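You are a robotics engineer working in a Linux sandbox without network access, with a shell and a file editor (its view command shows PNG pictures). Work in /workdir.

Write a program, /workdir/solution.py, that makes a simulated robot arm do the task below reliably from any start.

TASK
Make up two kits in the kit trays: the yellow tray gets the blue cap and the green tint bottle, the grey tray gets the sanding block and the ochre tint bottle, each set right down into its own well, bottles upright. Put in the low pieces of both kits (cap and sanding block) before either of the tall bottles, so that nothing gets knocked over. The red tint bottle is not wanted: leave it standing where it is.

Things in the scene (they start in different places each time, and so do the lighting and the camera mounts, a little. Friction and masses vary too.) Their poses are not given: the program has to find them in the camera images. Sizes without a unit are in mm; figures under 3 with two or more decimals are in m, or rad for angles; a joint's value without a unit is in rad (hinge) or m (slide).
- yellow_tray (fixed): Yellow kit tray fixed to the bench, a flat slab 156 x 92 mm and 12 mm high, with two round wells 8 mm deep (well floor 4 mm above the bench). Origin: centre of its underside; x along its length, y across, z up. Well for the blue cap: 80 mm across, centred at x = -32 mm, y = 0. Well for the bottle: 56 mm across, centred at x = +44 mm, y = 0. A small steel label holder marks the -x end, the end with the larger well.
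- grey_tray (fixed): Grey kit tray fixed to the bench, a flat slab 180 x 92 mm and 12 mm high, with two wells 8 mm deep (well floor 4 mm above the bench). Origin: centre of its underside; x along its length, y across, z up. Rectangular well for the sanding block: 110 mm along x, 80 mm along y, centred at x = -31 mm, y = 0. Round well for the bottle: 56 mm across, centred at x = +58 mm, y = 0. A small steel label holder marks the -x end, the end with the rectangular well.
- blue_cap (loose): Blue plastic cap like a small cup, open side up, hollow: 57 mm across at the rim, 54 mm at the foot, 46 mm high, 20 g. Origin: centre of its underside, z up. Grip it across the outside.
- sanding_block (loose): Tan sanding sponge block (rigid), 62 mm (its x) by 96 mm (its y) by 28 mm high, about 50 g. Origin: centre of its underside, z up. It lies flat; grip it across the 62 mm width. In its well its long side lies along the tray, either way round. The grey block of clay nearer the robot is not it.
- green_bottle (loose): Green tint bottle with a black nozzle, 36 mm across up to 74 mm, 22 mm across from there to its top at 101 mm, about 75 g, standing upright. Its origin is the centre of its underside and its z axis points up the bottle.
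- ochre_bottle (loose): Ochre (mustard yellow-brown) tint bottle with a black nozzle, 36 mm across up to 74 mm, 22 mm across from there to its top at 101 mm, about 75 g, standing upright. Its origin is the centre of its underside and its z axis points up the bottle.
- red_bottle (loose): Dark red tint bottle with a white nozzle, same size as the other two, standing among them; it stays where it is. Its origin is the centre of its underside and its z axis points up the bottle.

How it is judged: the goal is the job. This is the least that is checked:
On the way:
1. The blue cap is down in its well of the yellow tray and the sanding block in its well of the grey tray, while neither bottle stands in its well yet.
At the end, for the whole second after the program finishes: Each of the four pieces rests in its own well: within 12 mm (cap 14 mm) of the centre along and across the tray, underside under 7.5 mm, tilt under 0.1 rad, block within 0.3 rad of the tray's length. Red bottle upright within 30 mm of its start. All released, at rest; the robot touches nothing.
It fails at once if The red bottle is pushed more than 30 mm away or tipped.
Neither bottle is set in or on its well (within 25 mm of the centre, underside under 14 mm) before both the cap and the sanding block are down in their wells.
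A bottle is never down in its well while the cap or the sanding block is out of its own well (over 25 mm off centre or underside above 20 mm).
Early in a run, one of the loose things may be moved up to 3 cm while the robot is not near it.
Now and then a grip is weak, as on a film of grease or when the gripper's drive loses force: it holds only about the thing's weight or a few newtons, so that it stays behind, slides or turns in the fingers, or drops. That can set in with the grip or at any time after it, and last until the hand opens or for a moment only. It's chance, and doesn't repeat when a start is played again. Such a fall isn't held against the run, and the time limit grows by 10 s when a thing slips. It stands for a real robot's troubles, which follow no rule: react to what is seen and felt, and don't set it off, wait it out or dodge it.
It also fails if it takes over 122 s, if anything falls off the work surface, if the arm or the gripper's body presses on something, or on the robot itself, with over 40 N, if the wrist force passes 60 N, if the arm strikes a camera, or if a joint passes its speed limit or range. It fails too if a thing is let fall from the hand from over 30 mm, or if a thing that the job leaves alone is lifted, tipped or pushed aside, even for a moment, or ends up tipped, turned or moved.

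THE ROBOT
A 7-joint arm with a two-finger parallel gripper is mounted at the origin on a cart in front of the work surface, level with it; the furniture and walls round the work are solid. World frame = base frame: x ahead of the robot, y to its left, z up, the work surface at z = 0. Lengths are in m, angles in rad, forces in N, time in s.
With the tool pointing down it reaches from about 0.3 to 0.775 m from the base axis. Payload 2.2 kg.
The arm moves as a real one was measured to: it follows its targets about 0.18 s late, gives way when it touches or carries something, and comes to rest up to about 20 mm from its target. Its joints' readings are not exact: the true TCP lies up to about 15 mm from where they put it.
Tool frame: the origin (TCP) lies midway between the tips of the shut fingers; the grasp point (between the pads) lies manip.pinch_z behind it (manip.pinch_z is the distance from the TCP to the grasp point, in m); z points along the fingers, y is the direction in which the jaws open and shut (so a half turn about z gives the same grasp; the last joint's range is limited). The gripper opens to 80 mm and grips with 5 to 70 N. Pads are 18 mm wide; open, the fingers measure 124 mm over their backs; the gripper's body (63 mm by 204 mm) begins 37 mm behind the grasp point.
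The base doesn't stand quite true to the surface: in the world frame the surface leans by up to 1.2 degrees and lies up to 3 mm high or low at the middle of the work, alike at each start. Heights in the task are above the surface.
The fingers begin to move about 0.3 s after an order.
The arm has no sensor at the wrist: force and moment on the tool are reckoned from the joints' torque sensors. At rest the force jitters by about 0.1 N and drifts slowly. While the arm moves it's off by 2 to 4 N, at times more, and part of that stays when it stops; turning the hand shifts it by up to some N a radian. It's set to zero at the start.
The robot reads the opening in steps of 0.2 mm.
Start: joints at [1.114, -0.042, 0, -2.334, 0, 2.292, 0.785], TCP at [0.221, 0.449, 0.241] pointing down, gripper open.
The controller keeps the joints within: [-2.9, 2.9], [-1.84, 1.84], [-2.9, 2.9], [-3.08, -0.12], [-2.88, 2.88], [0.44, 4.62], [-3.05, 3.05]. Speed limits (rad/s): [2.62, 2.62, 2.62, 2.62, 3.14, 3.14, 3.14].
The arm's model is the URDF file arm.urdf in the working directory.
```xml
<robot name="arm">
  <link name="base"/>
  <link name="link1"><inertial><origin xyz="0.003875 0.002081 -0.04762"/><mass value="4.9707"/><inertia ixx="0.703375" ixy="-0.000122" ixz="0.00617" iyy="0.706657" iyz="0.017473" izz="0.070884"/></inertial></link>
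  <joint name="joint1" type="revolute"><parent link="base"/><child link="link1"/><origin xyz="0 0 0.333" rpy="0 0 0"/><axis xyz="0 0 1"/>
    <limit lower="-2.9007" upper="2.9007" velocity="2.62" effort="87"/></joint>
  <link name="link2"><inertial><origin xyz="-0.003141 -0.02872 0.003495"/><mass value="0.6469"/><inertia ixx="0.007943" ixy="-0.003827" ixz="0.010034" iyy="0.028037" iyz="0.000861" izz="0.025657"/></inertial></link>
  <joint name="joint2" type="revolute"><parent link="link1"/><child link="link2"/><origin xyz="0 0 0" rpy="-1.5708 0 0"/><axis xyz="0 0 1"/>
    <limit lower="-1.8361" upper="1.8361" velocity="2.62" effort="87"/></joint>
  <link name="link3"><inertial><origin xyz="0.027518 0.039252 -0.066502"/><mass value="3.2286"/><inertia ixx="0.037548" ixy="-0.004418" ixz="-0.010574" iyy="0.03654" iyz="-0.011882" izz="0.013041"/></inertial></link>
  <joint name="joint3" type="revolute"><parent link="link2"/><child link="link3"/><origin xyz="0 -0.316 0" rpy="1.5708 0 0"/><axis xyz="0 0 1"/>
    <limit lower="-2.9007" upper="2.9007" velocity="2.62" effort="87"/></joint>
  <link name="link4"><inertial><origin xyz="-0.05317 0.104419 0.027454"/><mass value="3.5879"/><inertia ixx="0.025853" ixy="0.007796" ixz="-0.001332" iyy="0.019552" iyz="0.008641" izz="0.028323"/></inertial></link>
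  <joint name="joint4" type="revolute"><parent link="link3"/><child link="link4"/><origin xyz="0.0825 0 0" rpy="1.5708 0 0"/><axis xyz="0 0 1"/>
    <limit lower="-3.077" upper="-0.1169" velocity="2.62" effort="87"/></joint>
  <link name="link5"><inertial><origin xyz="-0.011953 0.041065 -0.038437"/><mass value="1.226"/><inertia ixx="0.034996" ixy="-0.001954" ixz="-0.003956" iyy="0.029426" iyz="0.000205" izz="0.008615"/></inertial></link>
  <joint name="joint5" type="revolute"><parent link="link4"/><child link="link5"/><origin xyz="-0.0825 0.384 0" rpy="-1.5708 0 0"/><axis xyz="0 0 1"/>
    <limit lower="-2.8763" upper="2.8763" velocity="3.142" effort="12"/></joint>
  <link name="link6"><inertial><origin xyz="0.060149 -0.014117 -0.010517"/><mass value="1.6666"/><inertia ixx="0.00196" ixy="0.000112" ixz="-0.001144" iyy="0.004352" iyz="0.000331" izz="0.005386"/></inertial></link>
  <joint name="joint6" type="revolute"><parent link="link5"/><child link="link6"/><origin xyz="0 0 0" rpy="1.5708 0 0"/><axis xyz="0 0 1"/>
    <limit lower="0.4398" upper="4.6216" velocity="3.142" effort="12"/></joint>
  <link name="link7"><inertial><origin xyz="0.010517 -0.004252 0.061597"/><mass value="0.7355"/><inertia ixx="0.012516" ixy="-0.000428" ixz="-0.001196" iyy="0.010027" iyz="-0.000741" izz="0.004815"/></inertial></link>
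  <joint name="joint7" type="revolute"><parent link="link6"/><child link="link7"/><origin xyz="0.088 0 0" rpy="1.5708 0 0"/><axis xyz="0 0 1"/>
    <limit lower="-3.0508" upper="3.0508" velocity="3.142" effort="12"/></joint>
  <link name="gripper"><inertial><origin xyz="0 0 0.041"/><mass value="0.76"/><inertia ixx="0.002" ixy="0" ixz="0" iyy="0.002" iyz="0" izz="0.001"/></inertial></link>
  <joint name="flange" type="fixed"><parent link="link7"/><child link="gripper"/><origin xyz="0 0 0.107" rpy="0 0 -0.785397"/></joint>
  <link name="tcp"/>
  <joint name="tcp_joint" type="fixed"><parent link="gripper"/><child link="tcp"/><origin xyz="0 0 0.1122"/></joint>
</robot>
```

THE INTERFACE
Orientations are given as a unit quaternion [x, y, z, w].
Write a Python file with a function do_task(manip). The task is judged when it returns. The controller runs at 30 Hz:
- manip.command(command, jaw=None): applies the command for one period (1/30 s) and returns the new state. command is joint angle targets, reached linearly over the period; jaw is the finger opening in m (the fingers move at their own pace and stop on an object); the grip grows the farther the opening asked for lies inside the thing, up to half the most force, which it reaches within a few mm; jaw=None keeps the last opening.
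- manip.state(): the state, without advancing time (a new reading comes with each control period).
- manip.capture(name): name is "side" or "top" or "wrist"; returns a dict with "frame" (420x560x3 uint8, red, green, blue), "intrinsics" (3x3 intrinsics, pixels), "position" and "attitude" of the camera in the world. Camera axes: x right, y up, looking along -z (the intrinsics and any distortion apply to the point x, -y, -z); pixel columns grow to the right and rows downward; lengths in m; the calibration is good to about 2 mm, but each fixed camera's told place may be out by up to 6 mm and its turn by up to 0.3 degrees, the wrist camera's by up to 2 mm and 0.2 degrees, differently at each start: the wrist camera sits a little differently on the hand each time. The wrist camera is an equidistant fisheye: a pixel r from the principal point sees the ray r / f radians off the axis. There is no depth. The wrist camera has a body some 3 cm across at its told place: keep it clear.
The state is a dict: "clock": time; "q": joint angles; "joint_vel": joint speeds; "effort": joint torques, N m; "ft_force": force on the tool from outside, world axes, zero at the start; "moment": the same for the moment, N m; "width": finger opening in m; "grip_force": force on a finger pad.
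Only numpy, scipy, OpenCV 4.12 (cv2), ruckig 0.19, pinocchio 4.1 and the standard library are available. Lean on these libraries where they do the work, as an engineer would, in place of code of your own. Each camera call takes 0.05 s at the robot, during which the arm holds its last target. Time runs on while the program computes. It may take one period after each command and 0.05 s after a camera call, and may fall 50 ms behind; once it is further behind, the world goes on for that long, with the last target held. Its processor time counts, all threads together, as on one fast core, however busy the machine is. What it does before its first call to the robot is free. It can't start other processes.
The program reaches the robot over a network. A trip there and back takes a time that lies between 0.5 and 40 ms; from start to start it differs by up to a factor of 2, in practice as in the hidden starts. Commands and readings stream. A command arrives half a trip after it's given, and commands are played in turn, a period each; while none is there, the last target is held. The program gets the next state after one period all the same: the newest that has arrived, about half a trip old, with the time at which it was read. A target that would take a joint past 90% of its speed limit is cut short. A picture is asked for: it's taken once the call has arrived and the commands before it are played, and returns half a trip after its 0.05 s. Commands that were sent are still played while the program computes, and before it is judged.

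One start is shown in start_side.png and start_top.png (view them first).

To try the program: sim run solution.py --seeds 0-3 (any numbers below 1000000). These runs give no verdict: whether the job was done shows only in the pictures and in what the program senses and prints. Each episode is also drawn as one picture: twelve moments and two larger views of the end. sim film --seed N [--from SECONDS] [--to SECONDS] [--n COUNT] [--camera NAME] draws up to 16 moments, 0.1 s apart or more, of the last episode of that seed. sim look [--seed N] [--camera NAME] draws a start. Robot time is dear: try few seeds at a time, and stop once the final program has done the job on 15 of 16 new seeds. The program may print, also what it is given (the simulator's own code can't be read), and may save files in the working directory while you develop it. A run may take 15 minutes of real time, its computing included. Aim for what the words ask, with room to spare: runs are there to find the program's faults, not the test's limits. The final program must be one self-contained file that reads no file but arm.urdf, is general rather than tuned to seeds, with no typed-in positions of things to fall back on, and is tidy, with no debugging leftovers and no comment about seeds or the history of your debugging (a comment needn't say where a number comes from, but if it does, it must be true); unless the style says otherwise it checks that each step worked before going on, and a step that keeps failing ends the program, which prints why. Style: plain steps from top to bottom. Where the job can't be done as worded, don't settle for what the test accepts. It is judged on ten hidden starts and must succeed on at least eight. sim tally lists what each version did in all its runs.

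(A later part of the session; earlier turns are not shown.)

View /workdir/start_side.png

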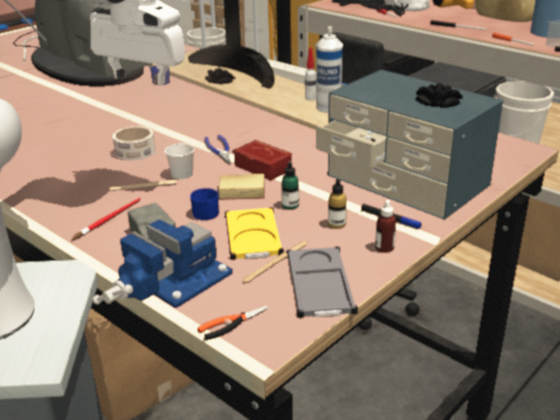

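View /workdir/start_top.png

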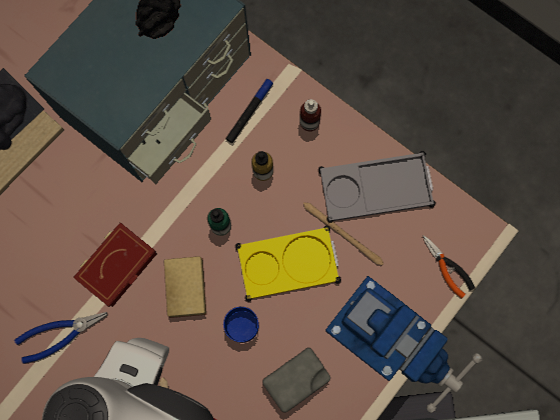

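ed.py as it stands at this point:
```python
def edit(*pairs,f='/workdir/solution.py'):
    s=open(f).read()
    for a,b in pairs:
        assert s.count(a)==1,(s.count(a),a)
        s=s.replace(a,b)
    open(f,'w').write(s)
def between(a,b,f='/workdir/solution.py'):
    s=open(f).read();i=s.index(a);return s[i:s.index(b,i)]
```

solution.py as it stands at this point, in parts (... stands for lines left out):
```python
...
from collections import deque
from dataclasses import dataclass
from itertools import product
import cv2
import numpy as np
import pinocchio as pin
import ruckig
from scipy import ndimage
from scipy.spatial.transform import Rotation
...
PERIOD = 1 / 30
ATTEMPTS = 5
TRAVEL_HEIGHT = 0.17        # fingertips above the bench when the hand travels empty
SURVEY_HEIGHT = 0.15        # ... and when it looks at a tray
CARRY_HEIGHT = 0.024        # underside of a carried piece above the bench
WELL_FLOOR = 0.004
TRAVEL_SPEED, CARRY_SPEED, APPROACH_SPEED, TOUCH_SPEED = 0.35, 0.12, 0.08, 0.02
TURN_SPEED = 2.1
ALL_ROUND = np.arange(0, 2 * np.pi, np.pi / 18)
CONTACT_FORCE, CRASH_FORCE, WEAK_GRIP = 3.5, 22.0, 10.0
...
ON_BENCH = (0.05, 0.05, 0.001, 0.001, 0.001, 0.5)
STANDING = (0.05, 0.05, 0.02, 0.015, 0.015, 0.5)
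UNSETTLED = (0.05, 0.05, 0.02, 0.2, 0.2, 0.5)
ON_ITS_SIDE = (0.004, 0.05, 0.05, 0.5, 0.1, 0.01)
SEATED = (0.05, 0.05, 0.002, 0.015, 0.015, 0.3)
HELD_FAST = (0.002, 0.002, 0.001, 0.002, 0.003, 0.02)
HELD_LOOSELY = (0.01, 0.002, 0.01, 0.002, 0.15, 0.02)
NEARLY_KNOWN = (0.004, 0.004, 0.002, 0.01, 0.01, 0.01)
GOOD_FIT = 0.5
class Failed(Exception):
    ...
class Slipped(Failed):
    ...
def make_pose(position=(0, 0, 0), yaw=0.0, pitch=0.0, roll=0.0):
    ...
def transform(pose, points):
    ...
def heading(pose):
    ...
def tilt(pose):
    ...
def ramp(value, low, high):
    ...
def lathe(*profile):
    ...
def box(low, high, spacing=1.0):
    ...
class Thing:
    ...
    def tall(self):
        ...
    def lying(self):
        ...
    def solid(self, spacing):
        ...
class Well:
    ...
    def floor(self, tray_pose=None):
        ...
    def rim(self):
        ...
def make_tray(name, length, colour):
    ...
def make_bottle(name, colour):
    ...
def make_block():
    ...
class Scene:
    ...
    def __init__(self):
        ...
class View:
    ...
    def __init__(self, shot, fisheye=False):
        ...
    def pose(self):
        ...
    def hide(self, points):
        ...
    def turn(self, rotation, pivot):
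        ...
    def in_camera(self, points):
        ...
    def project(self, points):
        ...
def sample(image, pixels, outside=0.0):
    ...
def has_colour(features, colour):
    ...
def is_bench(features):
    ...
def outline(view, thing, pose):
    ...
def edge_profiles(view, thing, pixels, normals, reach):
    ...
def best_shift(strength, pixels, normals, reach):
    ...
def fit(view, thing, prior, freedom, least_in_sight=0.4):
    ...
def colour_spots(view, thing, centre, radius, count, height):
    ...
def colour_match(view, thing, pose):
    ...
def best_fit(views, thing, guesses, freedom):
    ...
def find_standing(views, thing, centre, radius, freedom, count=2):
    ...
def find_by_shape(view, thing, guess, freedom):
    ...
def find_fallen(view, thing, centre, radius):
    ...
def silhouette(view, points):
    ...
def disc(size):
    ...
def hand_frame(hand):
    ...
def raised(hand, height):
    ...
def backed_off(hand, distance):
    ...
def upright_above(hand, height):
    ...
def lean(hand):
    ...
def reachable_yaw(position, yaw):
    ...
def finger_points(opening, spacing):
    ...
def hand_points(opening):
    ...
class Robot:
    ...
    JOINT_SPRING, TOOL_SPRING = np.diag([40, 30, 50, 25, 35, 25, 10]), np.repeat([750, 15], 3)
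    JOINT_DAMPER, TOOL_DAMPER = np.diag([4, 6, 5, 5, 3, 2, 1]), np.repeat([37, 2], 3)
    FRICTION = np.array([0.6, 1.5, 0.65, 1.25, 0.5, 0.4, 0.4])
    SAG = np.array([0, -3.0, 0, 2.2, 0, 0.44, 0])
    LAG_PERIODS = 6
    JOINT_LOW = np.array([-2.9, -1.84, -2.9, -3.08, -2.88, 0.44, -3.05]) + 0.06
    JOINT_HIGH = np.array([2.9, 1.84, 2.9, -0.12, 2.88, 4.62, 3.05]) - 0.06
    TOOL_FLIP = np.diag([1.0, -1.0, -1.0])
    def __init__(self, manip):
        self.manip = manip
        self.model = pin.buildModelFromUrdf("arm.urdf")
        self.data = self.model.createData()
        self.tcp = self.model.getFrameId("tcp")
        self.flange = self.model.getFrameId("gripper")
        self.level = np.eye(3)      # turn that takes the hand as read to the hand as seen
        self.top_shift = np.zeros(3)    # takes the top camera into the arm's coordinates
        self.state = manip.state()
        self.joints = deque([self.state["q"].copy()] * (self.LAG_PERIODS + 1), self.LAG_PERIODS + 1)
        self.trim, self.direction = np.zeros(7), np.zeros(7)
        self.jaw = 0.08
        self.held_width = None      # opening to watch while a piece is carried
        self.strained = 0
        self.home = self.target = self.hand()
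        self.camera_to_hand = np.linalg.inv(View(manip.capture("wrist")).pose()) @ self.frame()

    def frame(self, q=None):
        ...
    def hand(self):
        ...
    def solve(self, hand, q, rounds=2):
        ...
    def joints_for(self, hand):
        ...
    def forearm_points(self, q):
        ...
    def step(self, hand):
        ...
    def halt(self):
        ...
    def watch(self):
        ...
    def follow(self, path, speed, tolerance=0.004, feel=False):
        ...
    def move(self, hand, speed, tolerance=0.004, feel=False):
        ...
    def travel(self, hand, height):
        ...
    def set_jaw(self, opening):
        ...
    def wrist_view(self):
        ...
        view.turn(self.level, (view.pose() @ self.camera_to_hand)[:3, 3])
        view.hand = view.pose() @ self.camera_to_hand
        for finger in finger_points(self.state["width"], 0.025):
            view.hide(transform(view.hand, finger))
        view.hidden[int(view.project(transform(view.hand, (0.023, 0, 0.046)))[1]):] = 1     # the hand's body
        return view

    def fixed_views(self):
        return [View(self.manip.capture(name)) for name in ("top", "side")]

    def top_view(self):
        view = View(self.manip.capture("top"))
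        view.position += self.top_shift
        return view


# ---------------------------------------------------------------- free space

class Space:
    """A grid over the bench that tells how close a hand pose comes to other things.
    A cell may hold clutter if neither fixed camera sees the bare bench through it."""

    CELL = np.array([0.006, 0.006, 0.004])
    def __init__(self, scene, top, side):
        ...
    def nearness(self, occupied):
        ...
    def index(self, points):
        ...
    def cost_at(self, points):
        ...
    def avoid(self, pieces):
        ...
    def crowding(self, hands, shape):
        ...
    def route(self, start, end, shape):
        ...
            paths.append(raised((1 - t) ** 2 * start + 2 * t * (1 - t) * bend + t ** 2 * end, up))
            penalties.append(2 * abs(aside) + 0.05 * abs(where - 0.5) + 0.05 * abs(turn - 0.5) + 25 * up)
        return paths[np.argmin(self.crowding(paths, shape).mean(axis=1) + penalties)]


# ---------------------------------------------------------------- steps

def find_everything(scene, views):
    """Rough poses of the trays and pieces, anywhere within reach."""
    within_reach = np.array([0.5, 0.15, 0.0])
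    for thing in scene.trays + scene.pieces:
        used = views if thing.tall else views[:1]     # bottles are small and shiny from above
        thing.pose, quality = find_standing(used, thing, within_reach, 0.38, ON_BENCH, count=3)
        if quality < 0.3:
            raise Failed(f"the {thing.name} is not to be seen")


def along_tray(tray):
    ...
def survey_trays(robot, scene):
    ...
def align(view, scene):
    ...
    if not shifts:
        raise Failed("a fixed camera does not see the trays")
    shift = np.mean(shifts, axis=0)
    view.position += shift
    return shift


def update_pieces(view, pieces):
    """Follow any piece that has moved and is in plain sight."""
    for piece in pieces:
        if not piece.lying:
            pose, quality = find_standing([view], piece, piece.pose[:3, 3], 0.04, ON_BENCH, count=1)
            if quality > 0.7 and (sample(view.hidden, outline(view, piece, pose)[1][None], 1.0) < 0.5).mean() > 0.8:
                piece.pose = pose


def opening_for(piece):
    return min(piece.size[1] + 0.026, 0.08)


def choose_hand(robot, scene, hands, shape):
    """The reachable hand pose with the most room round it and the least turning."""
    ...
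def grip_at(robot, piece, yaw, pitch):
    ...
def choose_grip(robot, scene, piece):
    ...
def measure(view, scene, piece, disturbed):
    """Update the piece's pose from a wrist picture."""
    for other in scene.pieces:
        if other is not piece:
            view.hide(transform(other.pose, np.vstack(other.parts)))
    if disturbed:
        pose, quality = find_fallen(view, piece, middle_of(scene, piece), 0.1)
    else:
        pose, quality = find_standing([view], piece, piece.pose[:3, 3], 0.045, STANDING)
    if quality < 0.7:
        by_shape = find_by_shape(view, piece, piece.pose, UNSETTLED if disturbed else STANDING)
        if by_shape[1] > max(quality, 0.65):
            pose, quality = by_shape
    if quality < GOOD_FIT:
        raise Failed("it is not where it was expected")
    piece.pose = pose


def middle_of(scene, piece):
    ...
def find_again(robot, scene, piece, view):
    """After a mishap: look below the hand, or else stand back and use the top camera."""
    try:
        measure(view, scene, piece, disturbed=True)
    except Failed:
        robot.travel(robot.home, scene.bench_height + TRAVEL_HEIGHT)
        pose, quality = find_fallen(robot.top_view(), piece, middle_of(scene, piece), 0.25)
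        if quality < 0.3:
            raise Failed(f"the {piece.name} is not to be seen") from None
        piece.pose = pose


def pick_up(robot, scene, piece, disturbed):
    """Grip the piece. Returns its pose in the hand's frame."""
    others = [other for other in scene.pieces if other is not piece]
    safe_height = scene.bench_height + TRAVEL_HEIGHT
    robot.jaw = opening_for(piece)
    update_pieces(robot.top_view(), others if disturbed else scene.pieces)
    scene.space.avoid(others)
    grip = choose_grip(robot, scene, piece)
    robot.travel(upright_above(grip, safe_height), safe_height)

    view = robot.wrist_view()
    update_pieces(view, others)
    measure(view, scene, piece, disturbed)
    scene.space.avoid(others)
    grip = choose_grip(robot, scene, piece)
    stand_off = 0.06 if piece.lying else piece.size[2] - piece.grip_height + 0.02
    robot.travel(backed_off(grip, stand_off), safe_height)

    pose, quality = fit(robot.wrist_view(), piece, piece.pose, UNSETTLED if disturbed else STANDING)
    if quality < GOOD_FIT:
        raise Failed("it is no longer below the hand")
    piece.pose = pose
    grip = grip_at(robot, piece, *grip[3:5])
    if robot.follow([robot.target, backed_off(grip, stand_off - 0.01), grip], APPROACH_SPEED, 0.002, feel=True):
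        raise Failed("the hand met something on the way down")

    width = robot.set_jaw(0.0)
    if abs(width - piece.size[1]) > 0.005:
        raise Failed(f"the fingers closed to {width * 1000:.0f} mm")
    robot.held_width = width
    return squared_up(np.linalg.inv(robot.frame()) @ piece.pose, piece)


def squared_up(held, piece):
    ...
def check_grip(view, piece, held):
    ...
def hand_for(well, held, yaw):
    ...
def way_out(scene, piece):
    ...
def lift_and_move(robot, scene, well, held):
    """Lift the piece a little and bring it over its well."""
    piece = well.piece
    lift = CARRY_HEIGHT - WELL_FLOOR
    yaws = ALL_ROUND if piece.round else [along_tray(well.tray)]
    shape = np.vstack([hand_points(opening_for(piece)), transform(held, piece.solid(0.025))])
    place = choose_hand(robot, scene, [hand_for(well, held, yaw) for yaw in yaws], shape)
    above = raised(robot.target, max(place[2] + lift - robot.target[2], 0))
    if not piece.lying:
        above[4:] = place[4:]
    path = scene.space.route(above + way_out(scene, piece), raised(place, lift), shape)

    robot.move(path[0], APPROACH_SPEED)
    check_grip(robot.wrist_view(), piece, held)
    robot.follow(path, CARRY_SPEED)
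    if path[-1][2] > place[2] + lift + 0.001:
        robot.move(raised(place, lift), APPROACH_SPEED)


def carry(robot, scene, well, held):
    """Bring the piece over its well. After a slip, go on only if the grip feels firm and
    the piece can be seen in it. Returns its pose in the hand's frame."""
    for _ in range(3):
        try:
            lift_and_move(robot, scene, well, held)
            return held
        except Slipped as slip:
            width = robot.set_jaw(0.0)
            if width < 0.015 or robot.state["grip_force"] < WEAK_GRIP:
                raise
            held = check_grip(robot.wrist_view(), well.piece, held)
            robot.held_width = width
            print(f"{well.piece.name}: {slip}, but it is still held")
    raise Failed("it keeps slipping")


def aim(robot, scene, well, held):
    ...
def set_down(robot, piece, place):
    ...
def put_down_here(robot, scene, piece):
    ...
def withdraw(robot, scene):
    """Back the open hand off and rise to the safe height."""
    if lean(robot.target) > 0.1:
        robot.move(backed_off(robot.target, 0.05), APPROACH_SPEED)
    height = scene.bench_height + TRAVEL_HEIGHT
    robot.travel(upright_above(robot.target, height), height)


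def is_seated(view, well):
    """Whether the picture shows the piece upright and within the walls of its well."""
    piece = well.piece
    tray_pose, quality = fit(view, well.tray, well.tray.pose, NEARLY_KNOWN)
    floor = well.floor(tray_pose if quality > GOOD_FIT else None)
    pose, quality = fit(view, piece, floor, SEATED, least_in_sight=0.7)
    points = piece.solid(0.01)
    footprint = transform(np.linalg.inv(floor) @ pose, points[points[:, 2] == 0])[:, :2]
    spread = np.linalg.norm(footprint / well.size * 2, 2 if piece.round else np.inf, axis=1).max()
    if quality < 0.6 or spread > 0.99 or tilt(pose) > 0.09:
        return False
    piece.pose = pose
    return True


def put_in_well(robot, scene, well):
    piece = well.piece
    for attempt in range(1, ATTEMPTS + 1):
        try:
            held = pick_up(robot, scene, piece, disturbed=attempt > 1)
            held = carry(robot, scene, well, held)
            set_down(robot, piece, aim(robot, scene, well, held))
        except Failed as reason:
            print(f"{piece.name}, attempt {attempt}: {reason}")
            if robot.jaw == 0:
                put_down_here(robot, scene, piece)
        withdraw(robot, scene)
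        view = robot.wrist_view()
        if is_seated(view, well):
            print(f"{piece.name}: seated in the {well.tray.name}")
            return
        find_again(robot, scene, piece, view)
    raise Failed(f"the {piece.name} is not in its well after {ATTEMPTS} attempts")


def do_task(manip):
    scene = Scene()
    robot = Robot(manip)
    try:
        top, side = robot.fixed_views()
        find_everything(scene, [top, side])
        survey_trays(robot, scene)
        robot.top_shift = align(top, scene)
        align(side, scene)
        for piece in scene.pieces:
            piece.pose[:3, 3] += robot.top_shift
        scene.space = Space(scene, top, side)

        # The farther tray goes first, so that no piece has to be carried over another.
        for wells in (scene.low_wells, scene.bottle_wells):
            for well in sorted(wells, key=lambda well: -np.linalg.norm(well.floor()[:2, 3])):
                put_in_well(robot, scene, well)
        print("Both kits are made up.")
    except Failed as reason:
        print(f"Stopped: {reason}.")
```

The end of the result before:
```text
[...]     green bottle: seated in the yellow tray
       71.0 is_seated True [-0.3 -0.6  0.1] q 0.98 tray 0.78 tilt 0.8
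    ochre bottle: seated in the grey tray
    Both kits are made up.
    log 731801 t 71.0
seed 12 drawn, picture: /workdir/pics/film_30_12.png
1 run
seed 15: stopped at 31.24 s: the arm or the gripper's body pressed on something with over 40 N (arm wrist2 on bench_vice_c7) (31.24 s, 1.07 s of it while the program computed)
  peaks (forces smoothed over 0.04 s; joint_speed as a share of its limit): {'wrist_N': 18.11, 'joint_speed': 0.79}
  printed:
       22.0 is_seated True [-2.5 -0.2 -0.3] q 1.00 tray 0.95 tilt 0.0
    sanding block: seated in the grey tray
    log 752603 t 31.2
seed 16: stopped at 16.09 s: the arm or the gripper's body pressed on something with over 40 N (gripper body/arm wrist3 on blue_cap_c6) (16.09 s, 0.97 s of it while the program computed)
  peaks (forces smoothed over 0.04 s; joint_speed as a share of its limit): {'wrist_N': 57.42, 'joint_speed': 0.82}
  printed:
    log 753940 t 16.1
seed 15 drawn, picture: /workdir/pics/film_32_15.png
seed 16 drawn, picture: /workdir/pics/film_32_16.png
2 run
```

```bash
cd /workdir; python3 - <<'E'
from ed import *
edit((between("    def fixed_views","# ---------------------------------------------------------------- free"),'''    def fixed_view(self, name):
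        view = View(self.manip.capture(name))
        view.position += self.camera_shifts[name]
        return view


'''),
("self.top_shift = np.zeros(3)    # takes the top camera into the arm's coordinates","self.camera_shifts = {\"top\": np.zeros(3), \"side\": np.zeros(3)}     # into the arm's coordinates"),
("find_fallen(robot.top_view(),","find_fallen(robot.fixed_view(\"top\"),"),
(between("def update_pieces","def opening_for"),'''def update_pieces(views, pieces):
    """Follow any piece that has been moved and is in plain sight."""
    for view, piece in product(views, pieces):
        if not piece.lying:
            pose, quality = find_standing([view], piece, piece.pose[:3, 3], 0.04, ON_BENCH, count=1)
            if quality < 0.7 or np.linalg.norm((pose - piece.pose)[:2, 3]) < 0.006:
                continue
            if sample(view.hidden, outline(view, piece, pose)[1][None], outside=1.0).mean() < 0.2:
                piece.pose = pose


'''),
("    update_pieces(robot.top_view(), others if disturbed else scene.pieces)\n","    update_pieces([robot.fixed_view(\"top\")], others if disturbed else scene.pieces)\n"),
('''    update_pieces(view, others)
''','''    update_pieces([view], others)
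'''),
('''    for _ in range(3):
        try:
            lift_and''','''    others = [other for other in scene.pieces if other is not well.piece]
    update_pieces([robot.fixed_view("side"), robot.fixed_view("top")], others)
    scene.space.avoid(others)
    for _ in range(3):
        try:
            lift_and'''),
(between("def is_seated","    piece = well.piece\n    tray_pose"),'''def is_seated(view, well):
    """Whether the picture shows the piece upright and within the walls of its well."""
'''),
('''    piece.pose = pose
    return True
''','''    piece.pose = pose
    print(f"{piece.name}: seated in the {well.tray.name}, {np.linalg.norm((pose - floor)[:2, 3]) * 1000:.1f} mm off centre")
    return True
'''),
('''            print(f"{piece.name}: seated in the {well.tray.name}")
''',''),
("        if quality < 0.3:\n            raise Failed(f\"the {thing.name}","        if quality < 0.25:\n            raise Failed(f\"the {thing.name}"),
(between("        top, side = robot.fixed_views()","        # The farther"),'''        views = {name: robot.fixed_view(name) for name in ("top", "side")}
        find_everything(scene, **views)
        survey_trays(robot, scene)
        robot.camera_shifts = {name: align(view, scene) for name, view in views.items()}
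        for piece in scene.pieces:
            piece.pose[:3, 3] += robot.camera_shifts["top"]
        scene.space = Space(scene, **views)

'''),
("def find_everything(scene, views):","def find_everything(scene, top, side):"),
("views if thing.tall else views[:1] ","[top, side] if thing.tall else [top] "),
)
E
cat solution.py; awk 'length>120{print FILENAME": "FNR}' solution.py
```

```text
"""Make up two kits: cap and sanding block into their wells first, then the two bottles.

The fixed cameras give the layout and the free space. The wrist camera measures each
tray and piece from close by, in the arm's own coordinates, so that the arm's reading
errors cancel. Pieces are carried slowly and low, round whatever stands in the way.
Lengths are in m and angles in rad; poses are 4x4 matrices.
"""
from collections import deque
from dataclasses import dataclass
from itertools import product

import cv2
import numpy as np
import pinocchio as pin
import ruckig
from scipy import ndimage
from scipy.spatial.transform import Rotation

cv2.setNumThreads(1)

PERIOD = 1 / 30
ATTEMPTS = 5
TRAVEL_HEIGHT = 0.17        # fingertips above the bench when the hand travels empty
SURVEY_HEIGHT = 0.15        # ... and when it looks at a tray
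CARRY_HEIGHT = 0.024        # underside of a carried piece above the bench
WELL_FLOOR = 0.004
TRAVEL_SPEED, CARRY_SPEED, APPROACH_SPEED, TOUCH_SPEED = 0.35, 0.12, 0.08, 0.02
TURN_SPEED = 2.1
ALL_ROUND = np.arange(0, 2 * np.pi, np.pi / 18)
CONTACT_FORCE, CRASH_FORCE, WEAK_GRIP = 3.5, 22.0, 10.0

# How far a fit may move a thing from its expected pose: along and about its own x, y, z.
ON_BENCH = (0.05, 0.05, 0.001, 0.001, 0.001, 0.5)
STANDING = (0.05, 0.05, 0.02, 0.015, 0.015, 0.5)
UNSETTLED = (0.05, 0.05, 0.02, 0.2, 0.2, 0.5)
ON_ITS_SIDE = (0.004, 0.05, 0.05, 0.5, 0.1, 0.01)
SEATED = (0.05, 0.05, 0.002, 0.015, 0.015, 0.3)
HELD_FAST = (0.002, 0.002, 0.001, 0.002, 0.003, 0.02)
HELD_LOOSELY = (0.01, 0.002, 0.01, 0.002, 0.15, 0.02)
NEARLY_KNOWN = (0.004, 0.004, 0.002, 0.01, 0.01, 0.01)
GOOD_FIT = 0.5


class Failed(Exception):
    """A step did not work; the message says why."""


class Slipped(Failed):
    """The grip weakened or the piece moved in the fingers."""


def make_pose(position=(0, 0, 0), yaw=0.0, pitch=0.0, roll=0.0):
    pose = np.eye(4)
    pose[:3, :3] = Rotation.from_euler("ZYX", [yaw, pitch, roll]).as_matrix()
    pose[:3, 3] = position
    return pose


def transform(pose, points):
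    return np.asarray(points) @ pose[:3, :3].T + pose[:3, 3]


def heading(pose):
    return np.arctan2(pose[1, 0], pose[0, 0])


def tilt(pose):
    return np.arccos(np.clip(pose[2, 2], -1, 1))


def ramp(value, low, high):
    return np.clip((value - low) / (high - low), 0, 1)


# ---------------------------------------------------------------- the things

def lathe(*profile):
    """Points of a round body with the given (radius, height) profile."""
    angles = np.linspace(0, 2 * np.pi, 36, endpoint=False)
    return np.array([(r * np.cos(a), r * np.sin(a), z) for r, z in profile for a in angles])


def box(low, high, spacing=1.0):
    """Points on the faces of a box; by default its corners only."""
    counts = np.ceil(np.subtract(high, low) / spacing).astype(int) + 1
    axes = [np.linspace(*limits) for limits in zip(low, high, counts)]
    points = np.array(list(product(*axes)))
    return points[(np.isclose(points, low) | np.isclose(points, high)).any(axis=1)]


@dataclass(eq=False)
class Thing:
    name: str
    parts: list             # convex parts of the visible shape
    size: tuple             # length (x), width across the jaws (y), height
    colour: tuple           # hue, its tolerance, least and most saturation (see View)
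    colour_height: float    # height at which the colour shows best from above
    round: bool = False
    grip_height: float = 0.0    # fingertips above the underside
    pose: np.ndarray = None

    @property
    def tall(self):
        return self.size[2] > 2 * self.size[1]

    @property
    def lying(self):
        return tilt(self.pose) > 1.0

    def solid(self, spacing):
        """Points on the faces of the thing's bounding box or cylinder."""
        length, width, height = self.size
        points = box((-length / 2, -width / 2, 0), (length / 2, width / 2, height), spacing)
        if self.round:
            points[:, :2] /= np.maximum(np.linalg.norm(points[:, :2], axis=1, keepdims=True) / (width / 2), 1)
        return points


@dataclass
class Well:
    tray: Thing
    x: float        # centre along the tray
    size: tuple     # along and across the tray
    piece: Thing

    def floor(self, tray_pose=None):
        return (self.tray.pose if tray_pose is None else tray_pose) @ make_pose((self.x, 0, WELL_FLOOR))

    def rim(self):
        """Points on the rim, in the tray's frame."""
        circle = lathe((1, 0))[:, :2]
        if not self.piece.round:
            circle /= abs(circle).max(axis=1, keepdims=True)
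        return np.c_[circle * self.size / 2 + (self.x, 0), np.full(len(circle), self.tray.size[2])]


def make_tray(name, length, colour):
    return Thing(name, [box((-length / 2, -0.046, 0), (length / 2, 0.046, 0.012))],
                 (length, 0.092, 0.012), colour, 0.012)


def make_bottle(name, colour):
    parts = [lathe((0.018, 0), (0.018, 0.056), (0.0164, 0.063), (0.0125, 0.068)),
             lathe((0.0106, 0.067), (0.0106, 0.0856)),
             lathe((0.0058, 0.0856), (0.0037, 0.101))]
    return Thing(name, parts, (0.036, 0.036, 0.101), colour, 0.060, True, 0.065)


def make_block():
    half, bevel = np.array([0.048, 0.031, 0.014]), 0.003
    faces = [box(-corner, corner) + (0, 0, half[2]) for corner in half - bevel * (1 - np.eye(3))]
    return Thing("sanding block", [np.vstack(faces)], tuple(2 * half), (-1.95, 0.35, 0.2, 0.6), 0.028, False, 0.015)


class Scene:
    """What is on the bench. Poses are filled in as the things are found."""

    def __init__(self):
        yellow = make_tray("yellow tray", 0.156, (-1.65, 0.4, 0.7, 9))
        grey = make_tray("grey tray", 0.180, (2.65, 0.3, 0.18, 0.5))
        cap = Thing("blue cap", [lathe((0.027, 0), (0.0285, 0.046))], (0.057, 0.057, 0.046),
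                    (2.0, 0.4, 0.45, 9), 0.035, True, 0.018)
        block = make_block()
        green = make_bottle("green bottle", (-3.0, 0.45, 0.3, 9))
        ochre = make_bottle("ochre bottle", (-1.65, 0.3, 0.22, 9))
        self.red = make_bottle("red bottle", (0.0, 0.5, 0.2, 9))
        self.trays = [yellow, grey]
        self.pieces = [cap, block, green, ochre, self.red]
        self.low_wells = [Well(yellow, -0.032, (0.080, 0.080), cap), Well(grey, -0.031, (0.110, 0.080), block)]
        self.bottle_wells = [Well(yellow, 0.044, (0.056, 0.056), green), Well(grey, 0.058, (0.056, 0.056), ochre)]
        self.bench_height = 0.0
        self.space = None


# ---------------------------------------------------------------- vision

class View:
    """A picture with its camera. Colours are log ratios (red/green, blue/green) taken
    relative to the bench, which makes them nearly blind to shadows and the lamps' tint."""

    def __init__(self, shot, fisheye=False):
        self.rgb = shot["frame"].astype(np.float32)
        self.focal = shot["intrinsics"][0, 0]
        self.centre = shot["intrinsics"][:2, 2]
        self.position = np.array(shot["position"], float)
        self.axes = Rotation.from_quat(shot["attitude"]).as_matrix() * [1, -1, -1]
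        self.fisheye = fisheye
        self.hand = None    # for the wrist camera: the hand's frame when the picture was taken
        self.hidden = np.zeros(self.rgb.shape[:2], np.float32)

        smooth = cv2.GaussianBlur(self.rgb, (0, 0), 0.6)
        highlight = np.maximum(smooth - 200, 0)     # the cameras squeeze these; stretch them back
        log = np.log(smooth - highlight - 60 * np.log(1 - highlight / 60) + 6)
        chroma = log[..., ::2] - log[..., 1:2]
        some, red = chroma[::4, ::4], self.rgb[::4, ::4, 0]
        pinkish = (abs(some - (0.28, -0.15)) < (0.16, 0.17)).all(axis=-1) & (red > 50) & (red < 235)
        chroma -= np.median(some[pinkish], axis=0) if pinkish.any() else 0
        self.features = np.dstack([chroma, 0.2 * log[..., 1]])

    def pose(self):
        return pin.SE3(self.axes, self.position).homogeneous

    def hide(self, points):
        """Disregard the part of the picture that a convex body covers."""
        self.hidden[cv2.dilate(silhouette(self, points), disc(7)) > 0] = 1

    def turn(self, rotation, pivot):
        self.position = pivot + rotation @ (self.position - pivot)
        self.axes = rotation @ self.axes

    def in_camera(self, points):
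        return (points - self.position) @ self.axes

    def project(self, points):
        p = self.in_camera(points)
        if self.fisheye:
            r = np.hypot(p[..., :1], p[..., 1:2]) + 1e-9
            return self.centre + self.focal * p[..., :2] * np.arctan2(r, p[..., 2:]) / r
        return self.centre + self.focal * p[..., :2] / p[..., 2:]


def sample(image, pixels, outside=0.0):
    return cv2.remap(image, pixels.astype(np.float32), None, cv2.INTER_LINEAR,
                     borderMode=cv2.BORDER_CONSTANT, borderValue=outside)


def has_colour(features, colour):
    hue, tolerance, least, most = colour
    saturation = np.hypot(features[..., 0], features[..., 1])
    off = abs((np.arctan2(features[..., 1], features[..., 0]) - hue + np.pi) % (2 * np.pi) - np.pi)
    return (ramp(off, tolerance + 0.2, tolerance) * ramp(saturation, 0.6 * least, least)
            * ramp(saturation, 1.3 * most, most))


def is_bench(features):
    return ramp(np.hypot(0.75 * features[..., 0], features[..., 1]), 0.17, 0.10)


def outline(view, thing, pose):
    """Points on the thing's silhouette: in the world, in the picture, and outward normals."""
    parts = [transform(pose, part) for part in thing.parts]
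    flats = [(p[:, :2] / np.maximum(p[:, 2:], 0.01)).astype(np.float32) for p in map(view.in_camera, parts)]
    orders = [cv2.convexHull(flat, returnPoints=False).ravel() for flat in flats]
    hulls = [flat[order] for flat, order in zip(flats, orders)]
    spacing = cv2.arcLength(hulls[0], True) / 100
    points, tangents = [], []
    for part, order, hull in zip(parts, orders, hulls):
        corners = part[np.r_[order, order[0]]]
        run = np.r_[0, np.cumsum(np.linalg.norm(np.roll(hull, -1, axis=0) - hull, axis=1))]
        where = np.interp(np.arange(spacing / 2, run[-1], spacing), run, np.arange(len(run)))
        edge = np.diff(corners, axis=0)[where.astype(int)]
        on_edge = corners[where.astype(int)] + (where % 1)[:, None] * edge
        seen = view.in_camera(on_edge)
        free = [all(other is hull or cv2.pointPolygonTest(other, (x / z, y / z), False) < 0 for other in hulls)
                for x, y, z in seen]
        points.append(on_edge[free])
        tangents.append(edge[free])
    points, tangents = np.vstack(points), np.vstack(tangents)
    pixels = view.project(points)
    along = view.project(points + 1e-3 * tangents) - pixels
    normals = along[:, ::-1] * (1, -1) / np.linalg.norm(along, axis=1, keepdims=True)
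    return points, pixels, normals


def edge_profiles(view, thing, pixels, normals, reach):
    """Along each normal, from -reach to reach pixels: how much it looks like the
    thing's edge, and the brightness step that pins the edge down."""
    lines = pixels[:, None] + np.arange(-reach - 2, reach + 3)[:, None] * normals[:, None]
    features, rgb = sample(view.features, lines), sample(view.rgb, lines)
    inside, outside = features[:, :-4], features[:, 4:]
    strength = np.tanh(np.linalg.norm(inside - outside, axis=-1) / 0.3)
    bench_inside = is_bench(inside) * ramp(rgb[:, :-4, 1], 45, 70)      # flare tints black things like the bench
    strength *= (1 - 0.8 * bench_inside) * (1 - 0.8 * has_colour(outside, thing.colour))
    hidden = sample(view.hidden, lines, outside=1.0)
    strength *= (1 - hidden[:, :-4]) * (1 - hidden[:, 4:])
    return strength, np.linalg.norm(rgb[:, 3:-1] - rgb[:, 1:-3], axis=-1)


def best_shift(strength, pixels, normals, reach):
    """Offsets along the normals for the shift and zoom that put the outline on most edges."""
    shifts = np.linspace(-reach, reach, 13)
    outward = ((pixels - pixels.mean(axis=0)) * normals).sum(axis=1)
    moves = np.array(list(product(shifts, shifts, np.linspace(-0.06, 0.06, 5))))
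    offsets = moves @ np.c_[normals, outward].T
    columns = np.clip(np.rint(offsets).astype(int) + reach, 0, 2 * reach)
    return offsets[strength[np.arange(len(pixels)), columns].sum(axis=1).argmax()]


def fit(view, thing, prior, freedom, least_in_sight=0.4):
    """Fit the thing's silhouette to the picture. `freedom` is how far the pose may be from
    `prior`, along and about its own axes. Returns the pose and the share of the outline
    that lies on an edge (0 when too little of it is in sight)."""
    pose, reach = prior, 18 if view.fisheye else 7
    steps = np.arange(-reach, reach + 1)
    for count, window in enumerate((4, 4, 3, 2, 2, 1.5)):
        points, pixels, normals = outline(view, thing, pose)
        in_sight = sample(view.hidden, pixels[None], outside=1.0)[0] < 0.5
        if in_sight.mean() < least_in_sight:
            return prior, 0.0
        strength, step = edge_profiles(view, thing, pixels, normals, reach)
        expected = best_shift(strength, pixels, normals, reach) if count == 0 else np.zeros(len(points))
        score = strength * np.exp(-0.5 * ((steps - expected[:, None]) / window) ** 2)
        near = (abs(steps - steps[score.argmax(axis=1)][:, None]) <= 2) * strength * step ** 2 + 1e-9
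        offset = near @ steps / near.sum(axis=1)
        weight = score.max(axis=1) / (1 + (2 * (offset - expected) / window) ** 2)

        slopes = np.stack([((view.project(points + 1e-4 * axis) - pixels) * normals).sum(axis=1) / 1e-4
                           for axis in pose[:3, :3].T], axis=1)
        jacobian = np.c_[slopes, np.cross((points - pose[:3, 3]) @ pose[:3, :3], slopes)]
        stiffness = 4 / np.square(freedom)
        back = pin.log6(np.linalg.inv(pose) @ prior).vector
        change = np.linalg.solve(jacobian.T * weight @ jacobian + np.diag(stiffness),
                                 jacobian.T @ (weight * offset) + stiffness * back)
        pose = pose @ pin.exp6(change).homogeneous
    on_edge = ramp(score.max(axis=1), 0.1, 0.3) * ramp(abs(offset), 2.5, 0.7)
    return pose, on_edge[in_sight].mean()


def colour_spots(view, thing, centre, radius, count, height):
    """The places round `centre` where a patch of the thing's colour and size shows best,
    looking at `height` above it, as standing poses with the best first."""
    cell = 0.003
    length, width, _ = thing.size
    half = int((np.hypot(length, width) / 2 + 0.015) / cell)
    ticks = np.arange(-int(radius / cell) - half, int(radius / cell) + half + 1) * cell
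    plane = np.stack(np.meshgrid(ticks, ticks, height, indexing="ij"), axis=-1)[:, :, 0]
    colour = has_colour(sample(view.features, view.project(plane + centre)), thing.colour).astype(np.float32)
    too_wide = disc(int(1.5 * width / cell) | 1)
    bigger_things = cv2.morphologyEx(cv2.medianBlur(colour, 5), cv2.MORPH_OPEN, too_wide)
    colour = np.maximum(colour - cv2.dilate(bigger_things, np.ones((7, 7))), 0)

    x, y = np.mgrid[-half:half + 1, -half:half + 1] * cell
< truncated lines 333-733 >
...3, 3], heading(pose) + turn) for turn in (0, np.pi)]
        pose = max(either_way, key=lambda way: np.sqrt(sample(lines, view.project(transform(way, rims))[None])).sum())
        end = -tray.size[0] / 2
        view.hide(transform(pose, box((end - 0.005, -0.026, 0), (end, 0.026, 0.012))))     # the label holder
        pose, _ = fit(view, tray, pose, STANDING)
        tray.pose = make_pose(pose[:3, 3], heading(pose))
    scene.bench_height = np.mean([tray.pose[2, 3] for tray in scene.trays])


def align(view, scene):
    """Shift a fixed camera so that it sees the trays where the wrist camera did."""
    shifts = []
    for tray in scene.trays:
        level_place = np.r_[tray.pose[:2, 3], 0]
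        pose, quality = find_standing([view], tray, level_place, 0.04, ON_BENCH)
        if quality > 0.3:
            shifts.append(tray.pose[:3, 3] - pose[:3, 3])
    if not shifts:
        raise Failed("a fixed camera does not see the trays")
    shift = np.mean(shifts, axis=0)
    view.position += shift
    return shift


def update_pieces(views, pieces):
    """Follow any piece that has been moved and is in plain sight."""
    for view, piece in product(views, pieces):
        if not piece.lying:
            pose, quality = find_standing([view], piece, piece.pose[:3, 3], 0.04, ON_BENCH, count=1)
            if quality < 0.7 or np.linalg.norm((pose - piece.pose)[:2, 3]) < 0.006:
                continue
            if sample(view.hidden, outline(view, piece, pose)[1][None], outside=1.0).mean() < 0.2:
                piece.pose = pose


def opening_for(piece):
    return min(piece.size[1] + 0.026, 0.08)


def choose_hand(robot, scene, hands, shape):
    """The reachable hand pose with the most room round it and the least turning."""
    for hand in hands:
        hand[3] = reachable_yaw(hand, hand[3])
    costs = scene.space.crowding(hands, shape) + [0.2 * abs(hand[3] - robot.target[3]) for hand in hands]
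    for best in np.argsort(costs):
        hand = hands[best]
        q = robot.joints_for(hand)
        if q is None or robot.joints_for(raised(backed_off(hand, 0.04), 0.09)) is None:
            continue
        if lean(hand) < 0.45 or scene.space.cost_at(robot.forearm_points(q)).max() < 0.7:
            return hand
    raise Failed("no hand pose for it is both clear and within reach")


def grip_at(robot, piece, yaw, pitch):
    """The hand pose that grips the piece at about this yaw. A piece on its side is gripped
    at the given pitch, any other along its own axis."""
    axis = piece.pose[:3, 2]
    if piece.lying or not piece.round:
        along = axis if piece.lying else piece.pose[:3, 0]
        yaw += (np.arctan2(along[1], along[0]) - yaw + np.pi / 2) % np.pi - np.pi / 2
    if piece.lying:
        hand = np.r_[transform(piece.pose, (0, 0, 0.65 * piece.size[2])), yaw, pitch, 0]
        return backed_off(hand, 0.004 - robot.manip.pinch_z)
    x, y, z = axis @ make_pose(yaw=yaw)[:3, :3] if tilt(piece.pose) > 0.06 else (0, 0, 1)
    return np.r_[transform(piece.pose, (0, 0, piece.grip_height)), yaw, np.arctan2(x, z), -np.arcsin(y)]


def choose_grip(robot, scene, piece):
    """A piece on its side is gripped with the hand leaning towards its top, so that the
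    hand can then swing it upright."""
    if piece.lying:
        to_top = np.arctan2(piece.pose[1, 2], piece.pose[0, 2])
        ways = [(to_top, 0.65), (to_top, 0.5)]
        if piece.tall:      # these end with the camera underneath, which takes a high grip
            ways += [(to_top + np.pi, -0.75), (to_top + np.pi, -0.55)]
    elif piece.round:
        ways = [(yaw, 0) for yaw in ALL_ROUND]
    else:
        ways = [(heading(piece.pose) + turn, 0) for turn in (0, np.pi)]
    hands = [grip_at(robot, piece, *way) for way in ways]
    return choose_hand(robot, scene, hands, hand_points(opening_for(piece)))


def measure(view, scene, piece, disturbed):
    """Update the piece's pose from a wrist picture."""
    for other in scene.pieces:
        if other is not piece:
            view.hide(transform(other.pose, np.vstack(other.parts)))
    if disturbed:
        pose, quality = find_fallen(view, piece, middle_of(scene, piece), 0.1)
    else:
        pose, quality = find_standing([view], piece, piece.pose[:3, 3], 0.045, STANDING)
    if quality < 0.7:
        by_shape = find_by_shape(view, piece, piece.pose, UNSETTLED if disturbed else STANDING)
        if by_shape[1] > max(quality, 0.65):
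            pose, quality = by_shape
    if quality < GOOD_FIT:
        raise Failed("it is not where it was expected")
    piece.pose = pose


def middle_of(scene, piece):
    return np.r_[transform(piece.pose, (0, 0, piece.size[2] / 2))[:2], scene.bench_height + WELL_FLOOR]


def find_again(robot, scene, piece, view):
    """After a mishap: look below the hand, or else stand back and use the top camera."""
    try:
        measure(view, scene, piece, disturbed=True)
    except Failed:
        robot.travel(robot.home, scene.bench_height + TRAVEL_HEIGHT)
        pose, quality = find_fallen(robot.fixed_view("top"), piece, middle_of(scene, piece), 0.25)
        if quality < 0.3:
            raise Failed(f"the {piece.name} is not to be seen") from None
        piece.pose = pose


def pick_up(robot, scene, piece, disturbed):
    """Grip the piece. Returns its pose in the hand's frame."""
    others = [other for other in scene.pieces if other is not piece]
    safe_height = scene.bench_height + TRAVEL_HEIGHT
    robot.jaw = opening_for(piece)
    update_pieces([robot.fixed_view("top")], others if disturbed else scene.pieces)
    scene.space.avoid(others)
    grip = choose_grip(robot, scene, piece)
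    robot.travel(upright_above(grip, safe_height), safe_height)

    view = robot.wrist_view()
    update_pieces([view], others)
    measure(view, scene, piece, disturbed)
    scene.space.avoid(others)
    grip = choose_grip(robot, scene, piece)
    stand_off = 0.06 if piece.lying else piece.size[2] - piece.grip_height + 0.02
    robot.travel(backed_off(grip, stand_off), safe_height)

    pose, quality = fit(robot.wrist_view(), piece, piece.pose, UNSETTLED if disturbed else STANDING)
    if quality < GOOD_FIT:
        raise Failed("it is no longer below the hand")
    piece.pose = pose
    grip = grip_at(robot, piece, *grip[3:5])
    if robot.follow([robot.target, backed_off(grip, stand_off - 0.01), grip], APPROACH_SPEED, 0.002, feel=True):
        raise Failed("the hand met something on the way down")

    width = robot.set_jaw(0.0)
    if abs(width - piece.size[1]) > 0.005:
        raise Failed(f"the fingers closed to {width * 1000:.0f} mm")
    robot.held_width = width
    return squared_up(np.linalg.inv(robot.frame()) @ piece.pose, piece)


def squared_up(held, piece):
    """A held piece lies midway between the pads and can only slide or swing between them."""
    pitch = np.arctan2(held[0, 2], held[2, 2])
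    at_pads = held[:3, 3] + piece.grip_height * held[:3, 2]
    return make_pose(at_pads * (1, 0, 1), 0, pitch) @ make_pose((0, 0, -piece.grip_height))


def check_grip(view, piece, held):
    """See how the piece sits in the fingers now. A bottle shows enough of itself to be
    measured afresh if it has swung; a low piece may only have slid straight down."""
    pose, quality = fit(view, piece, view.hand @ held, HELD_FAST, least_in_sight=0.1)
    if quality < 0.8:
        swings, freedom = ((-0.4, -0.2, 0, 0.2, 0.4), HELD_LOOSELY) if piece.tall else ((0,), HELD_FAST)
        guesses = [view.hand @ make_pose((0, 0, -slide), 0, swing) @ held
                   for slide in np.arange(0, 0.025, 0.006) for swing in swings]
        pose, quality = max((fit(view, piece, guess, freedom, least_in_sight=0.1) for guess in guesses),
                            key=lambda result: result[1])
    if quality < (GOOD_FIT if piece.tall else 0.72):
        raise Failed("it has shifted in the fingers")
    piece.pose = pose
    return np.linalg.inv(view.hand) @ pose


def hand_for(well, held, yaw):
    """The hand pose with the given yaw that stands the held piece on the floor of its well."""
    pitch = -np.arctan2(held[0, 2], held[2, 2])
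    return np.r_[well.floor()[:3, 3] - transform(make_pose(yaw=yaw, pitch=pitch), held[:3, 3]), yaw, pitch, 0]


def way_out(scene, piece):
    """A small step aside for the lift, so that the piece does not scrape up a neighbour."""
    steps = np.vstack([np.zeros(3), lathe((0.01, 0))[::3]])
    points = transform(piece.pose, piece.solid(0.015)) + steps[:, None]
    costs = scene.space.cost_at(points).sum(axis=1)
    return np.r_[steps[np.argmin(costs + 50 * np.linalg.norm(steps, axis=1))], 0, 0, 0]


def lift_and_move(robot, scene, well, held):
    """Lift the piece a little and bring it over its well."""
    piece = well.piece
    lift = CARRY_HEIGHT - WELL_FLOOR
    yaws = ALL_ROUND if piece.round else [along_tray(well.tray)]
    shape = np.vstack([hand_points(opening_for(piece)), transform(held, piece.solid(0.025))])
    place = choose_hand(robot, scene, [hand_for(well, held, yaw) for yaw in yaws], shape)
    above = raised(robot.target, max(place[2] + lift - robot.target[2], 0))
    if not piece.lying:
        above[4:] = place[4:]
    path = scene.space.route(above + way_out(scene, piece), raised(place, lift), shape)

    robot.move(path[0], APPROACH_SPEED)
    check_grip(robot.wrist_view(), piece, held)
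    robot.follow(path, CARRY_SPEED)
    if path[-1][2] > place[2] + lift + 0.001:
        robot.move(raised(place, lift), APPROACH_SPEED)


def carry(robot, scene, well, held):
    """Bring the piece over its well. After a slip, go on only if the grip feels firm and
    the piece can be seen in it. Returns its pose in the hand's frame."""
    others = [other for other in scene.pieces if other is not well.piece]
    update_pieces([robot.fixed_view("side"), robot.fixed_view("top")], others)
    scene.space.avoid(others)
    for _ in range(3):
        try:
            lift_and_move(robot, scene, well, held)
            return held
        except Slipped as slip:
            width = robot.set_jaw(0.0)
            if width < 0.015 or robot.state["grip_force"] < WEAK_GRIP:
                raise
            held = check_grip(robot.wrist_view(), well.piece, held)
            robot.held_width = width
            print(f"{well.piece.name}: {slip}, but it is still held")
    raise Failed("it keeps slipping")


def aim(robot, scene, well, held):
    """See the piece and its tray in one picture. Returns the hand pose that seats the piece."""
    view = robot.wrist_view()
    held = check_grip(view, well.piece, held)
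    for piece in scene.pieces:
        if np.linalg.norm(piece.pose[:2, 3] - well.tray.pose[:2, 3]) < 0.1:
            view.hide(transform(piece.pose, np.vstack(piece.parts)))
    pose, quality = fit(view, well.tray, well.tray.pose, NEARLY_KNOWN, least_in_sight=0.15)
    shift = (np.linalg.inv(well.tray.pose) @ pose)[:3, 3] * (0, 1, 1)     # its ends are seldom in sight from here
    if quality > 0.7 and np.linalg.norm(shift) < 0.007:
        well.tray.pose = well.tray.pose @ make_pose(shift)
    yaw = robot.target[3]
    if not well.piece.round:
        yaw += (heading(well.tray.pose) - heading(well.piece.pose) + np.pi / 2) % np.pi - np.pi / 2
    return hand_for(well, held, yaw)


def set_down(robot, piece, place):
    """Lower the piece until it touches, and let go if that is on the floor of the well."""
    robot.move(raised(place, 0.016), APPROACH_SPEED, 0.002, feel=True)
    robot.held_width = None     # from here on, a slip only drops the piece into its well
    robot.move(raised(place, -0.008), TOUCH_SPEED, 0.002, feel=True)
    if robot.hand()[2] > place[2] + 0.0055:
        raise Failed("it came down on the rim of the well")
    robot.set_jaw(opening_for(piece))


def put_down_here(robot, scene, piece):
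    """After a mishap: lower whatever is still in the fingers before opening them."""
    if robot.set_jaw(0.0) > 0.01:
        lowest = scene.bench_height + (0.008 if lean(robot.target) > 0.45 else piece.grip_height - 0.006)
        robot.move(raised(robot.target, lowest - robot.target[2]), 1.5 * TOUCH_SPEED, feel=True)
    piece.pose = make_pose(np.r_[robot.target[:2], scene.bench_height], robot.target[3])
    robot.set_jaw(opening_for(piece))


def withdraw(robot, scene):
    """Back the open hand off and rise to the safe height."""
    if lean(robot.target) > 0.1:
        robot.move(backed_off(robot.target, 0.05), APPROACH_SPEED)
    height = scene.bench_height + TRAVEL_HEIGHT
    robot.travel(upright_above(robot.target, height), height)


def is_seated(view, well):
    """Whether the picture shows the piece upright and within the walls of its well."""
    piece = well.piece
    tray_pose, quality = fit(view, well.tray, well.tray.pose, NEARLY_KNOWN)
    floor = well.floor(tray_pose if quality > GOOD_FIT else None)
    pose, quality = fit(view, piece, floor, SEATED, least_in_sight=0.7)
    points = piece.solid(0.01)
    footprint = transform(np.linalg.inv(floor) @ pose, points[points[:, 2] == 0])[:, :2]
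    spread = np.linalg.norm(footprint / well.size * 2, 2 if piece.round else np.inf, axis=1).max()
    if quality < 0.6 or spread > 0.99 or tilt(pose) > 0.09:
        return False
    piece.pose = pose
    print(f"{piece.name}: seated in the {well.tray.name}, {np.linalg.norm((pose - floor)[:2, 3]) * 1000:.1f} mm off centre")
    return True


def put_in_well(robot, scene, well):
    piece = well.piece
    for attempt in range(1, ATTEMPTS + 1):
        try:
            held = pick_up(robot, scene, piece, disturbed=attempt > 1)
            held = carry(robot, scene, well, held)
            set_down(robot, piece, aim(robot, scene, well, held))
        except Failed as reason:
            print(f"{piece.name}, attempt {attempt}: {reason}")
            if robot.jaw == 0:
                put_down_here(robot, scene, piece)
        withdraw(robot, scene)
        view = robot.wrist_view()
        if is_seated(view, well):
            return
        find_again(robot, scene, piece, view)
    raise Failed(f"the {piece.name} is not in its well after {ATTEMPTS} attempts")


def do_task(manip):
    scene = Scene()
    robot = Robot(manip)
    try:
        views = {name: robot.fixed_view(name) for name in ("top", "side")}
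        find_everything(scene, **views)
        survey_trays(robot, scene)
        robot.camera_shifts = {name: align(view, scene) for name, view in views.items()}
        for piece in scene.pieces:
            piece.pose[:3, 3] += robot.camera_shifts["top"]
        scene.space = Space(scene, **views)

        # The farther tray goes first, so that no piece has to be carried over another.
        for wells in (scene.low_wells, scene.bottle_wells):
            for well in sorted(wells, key=lambda well: -np.linalg.norm(well.floor()[:2, 3])):
                put_in_well(robot, scene, well)
        print("Both kits are made up.")
    except Failed as reason:
        print(f"Stopped: {reason}.")
solution.py: 681
solution.py: 1016
```

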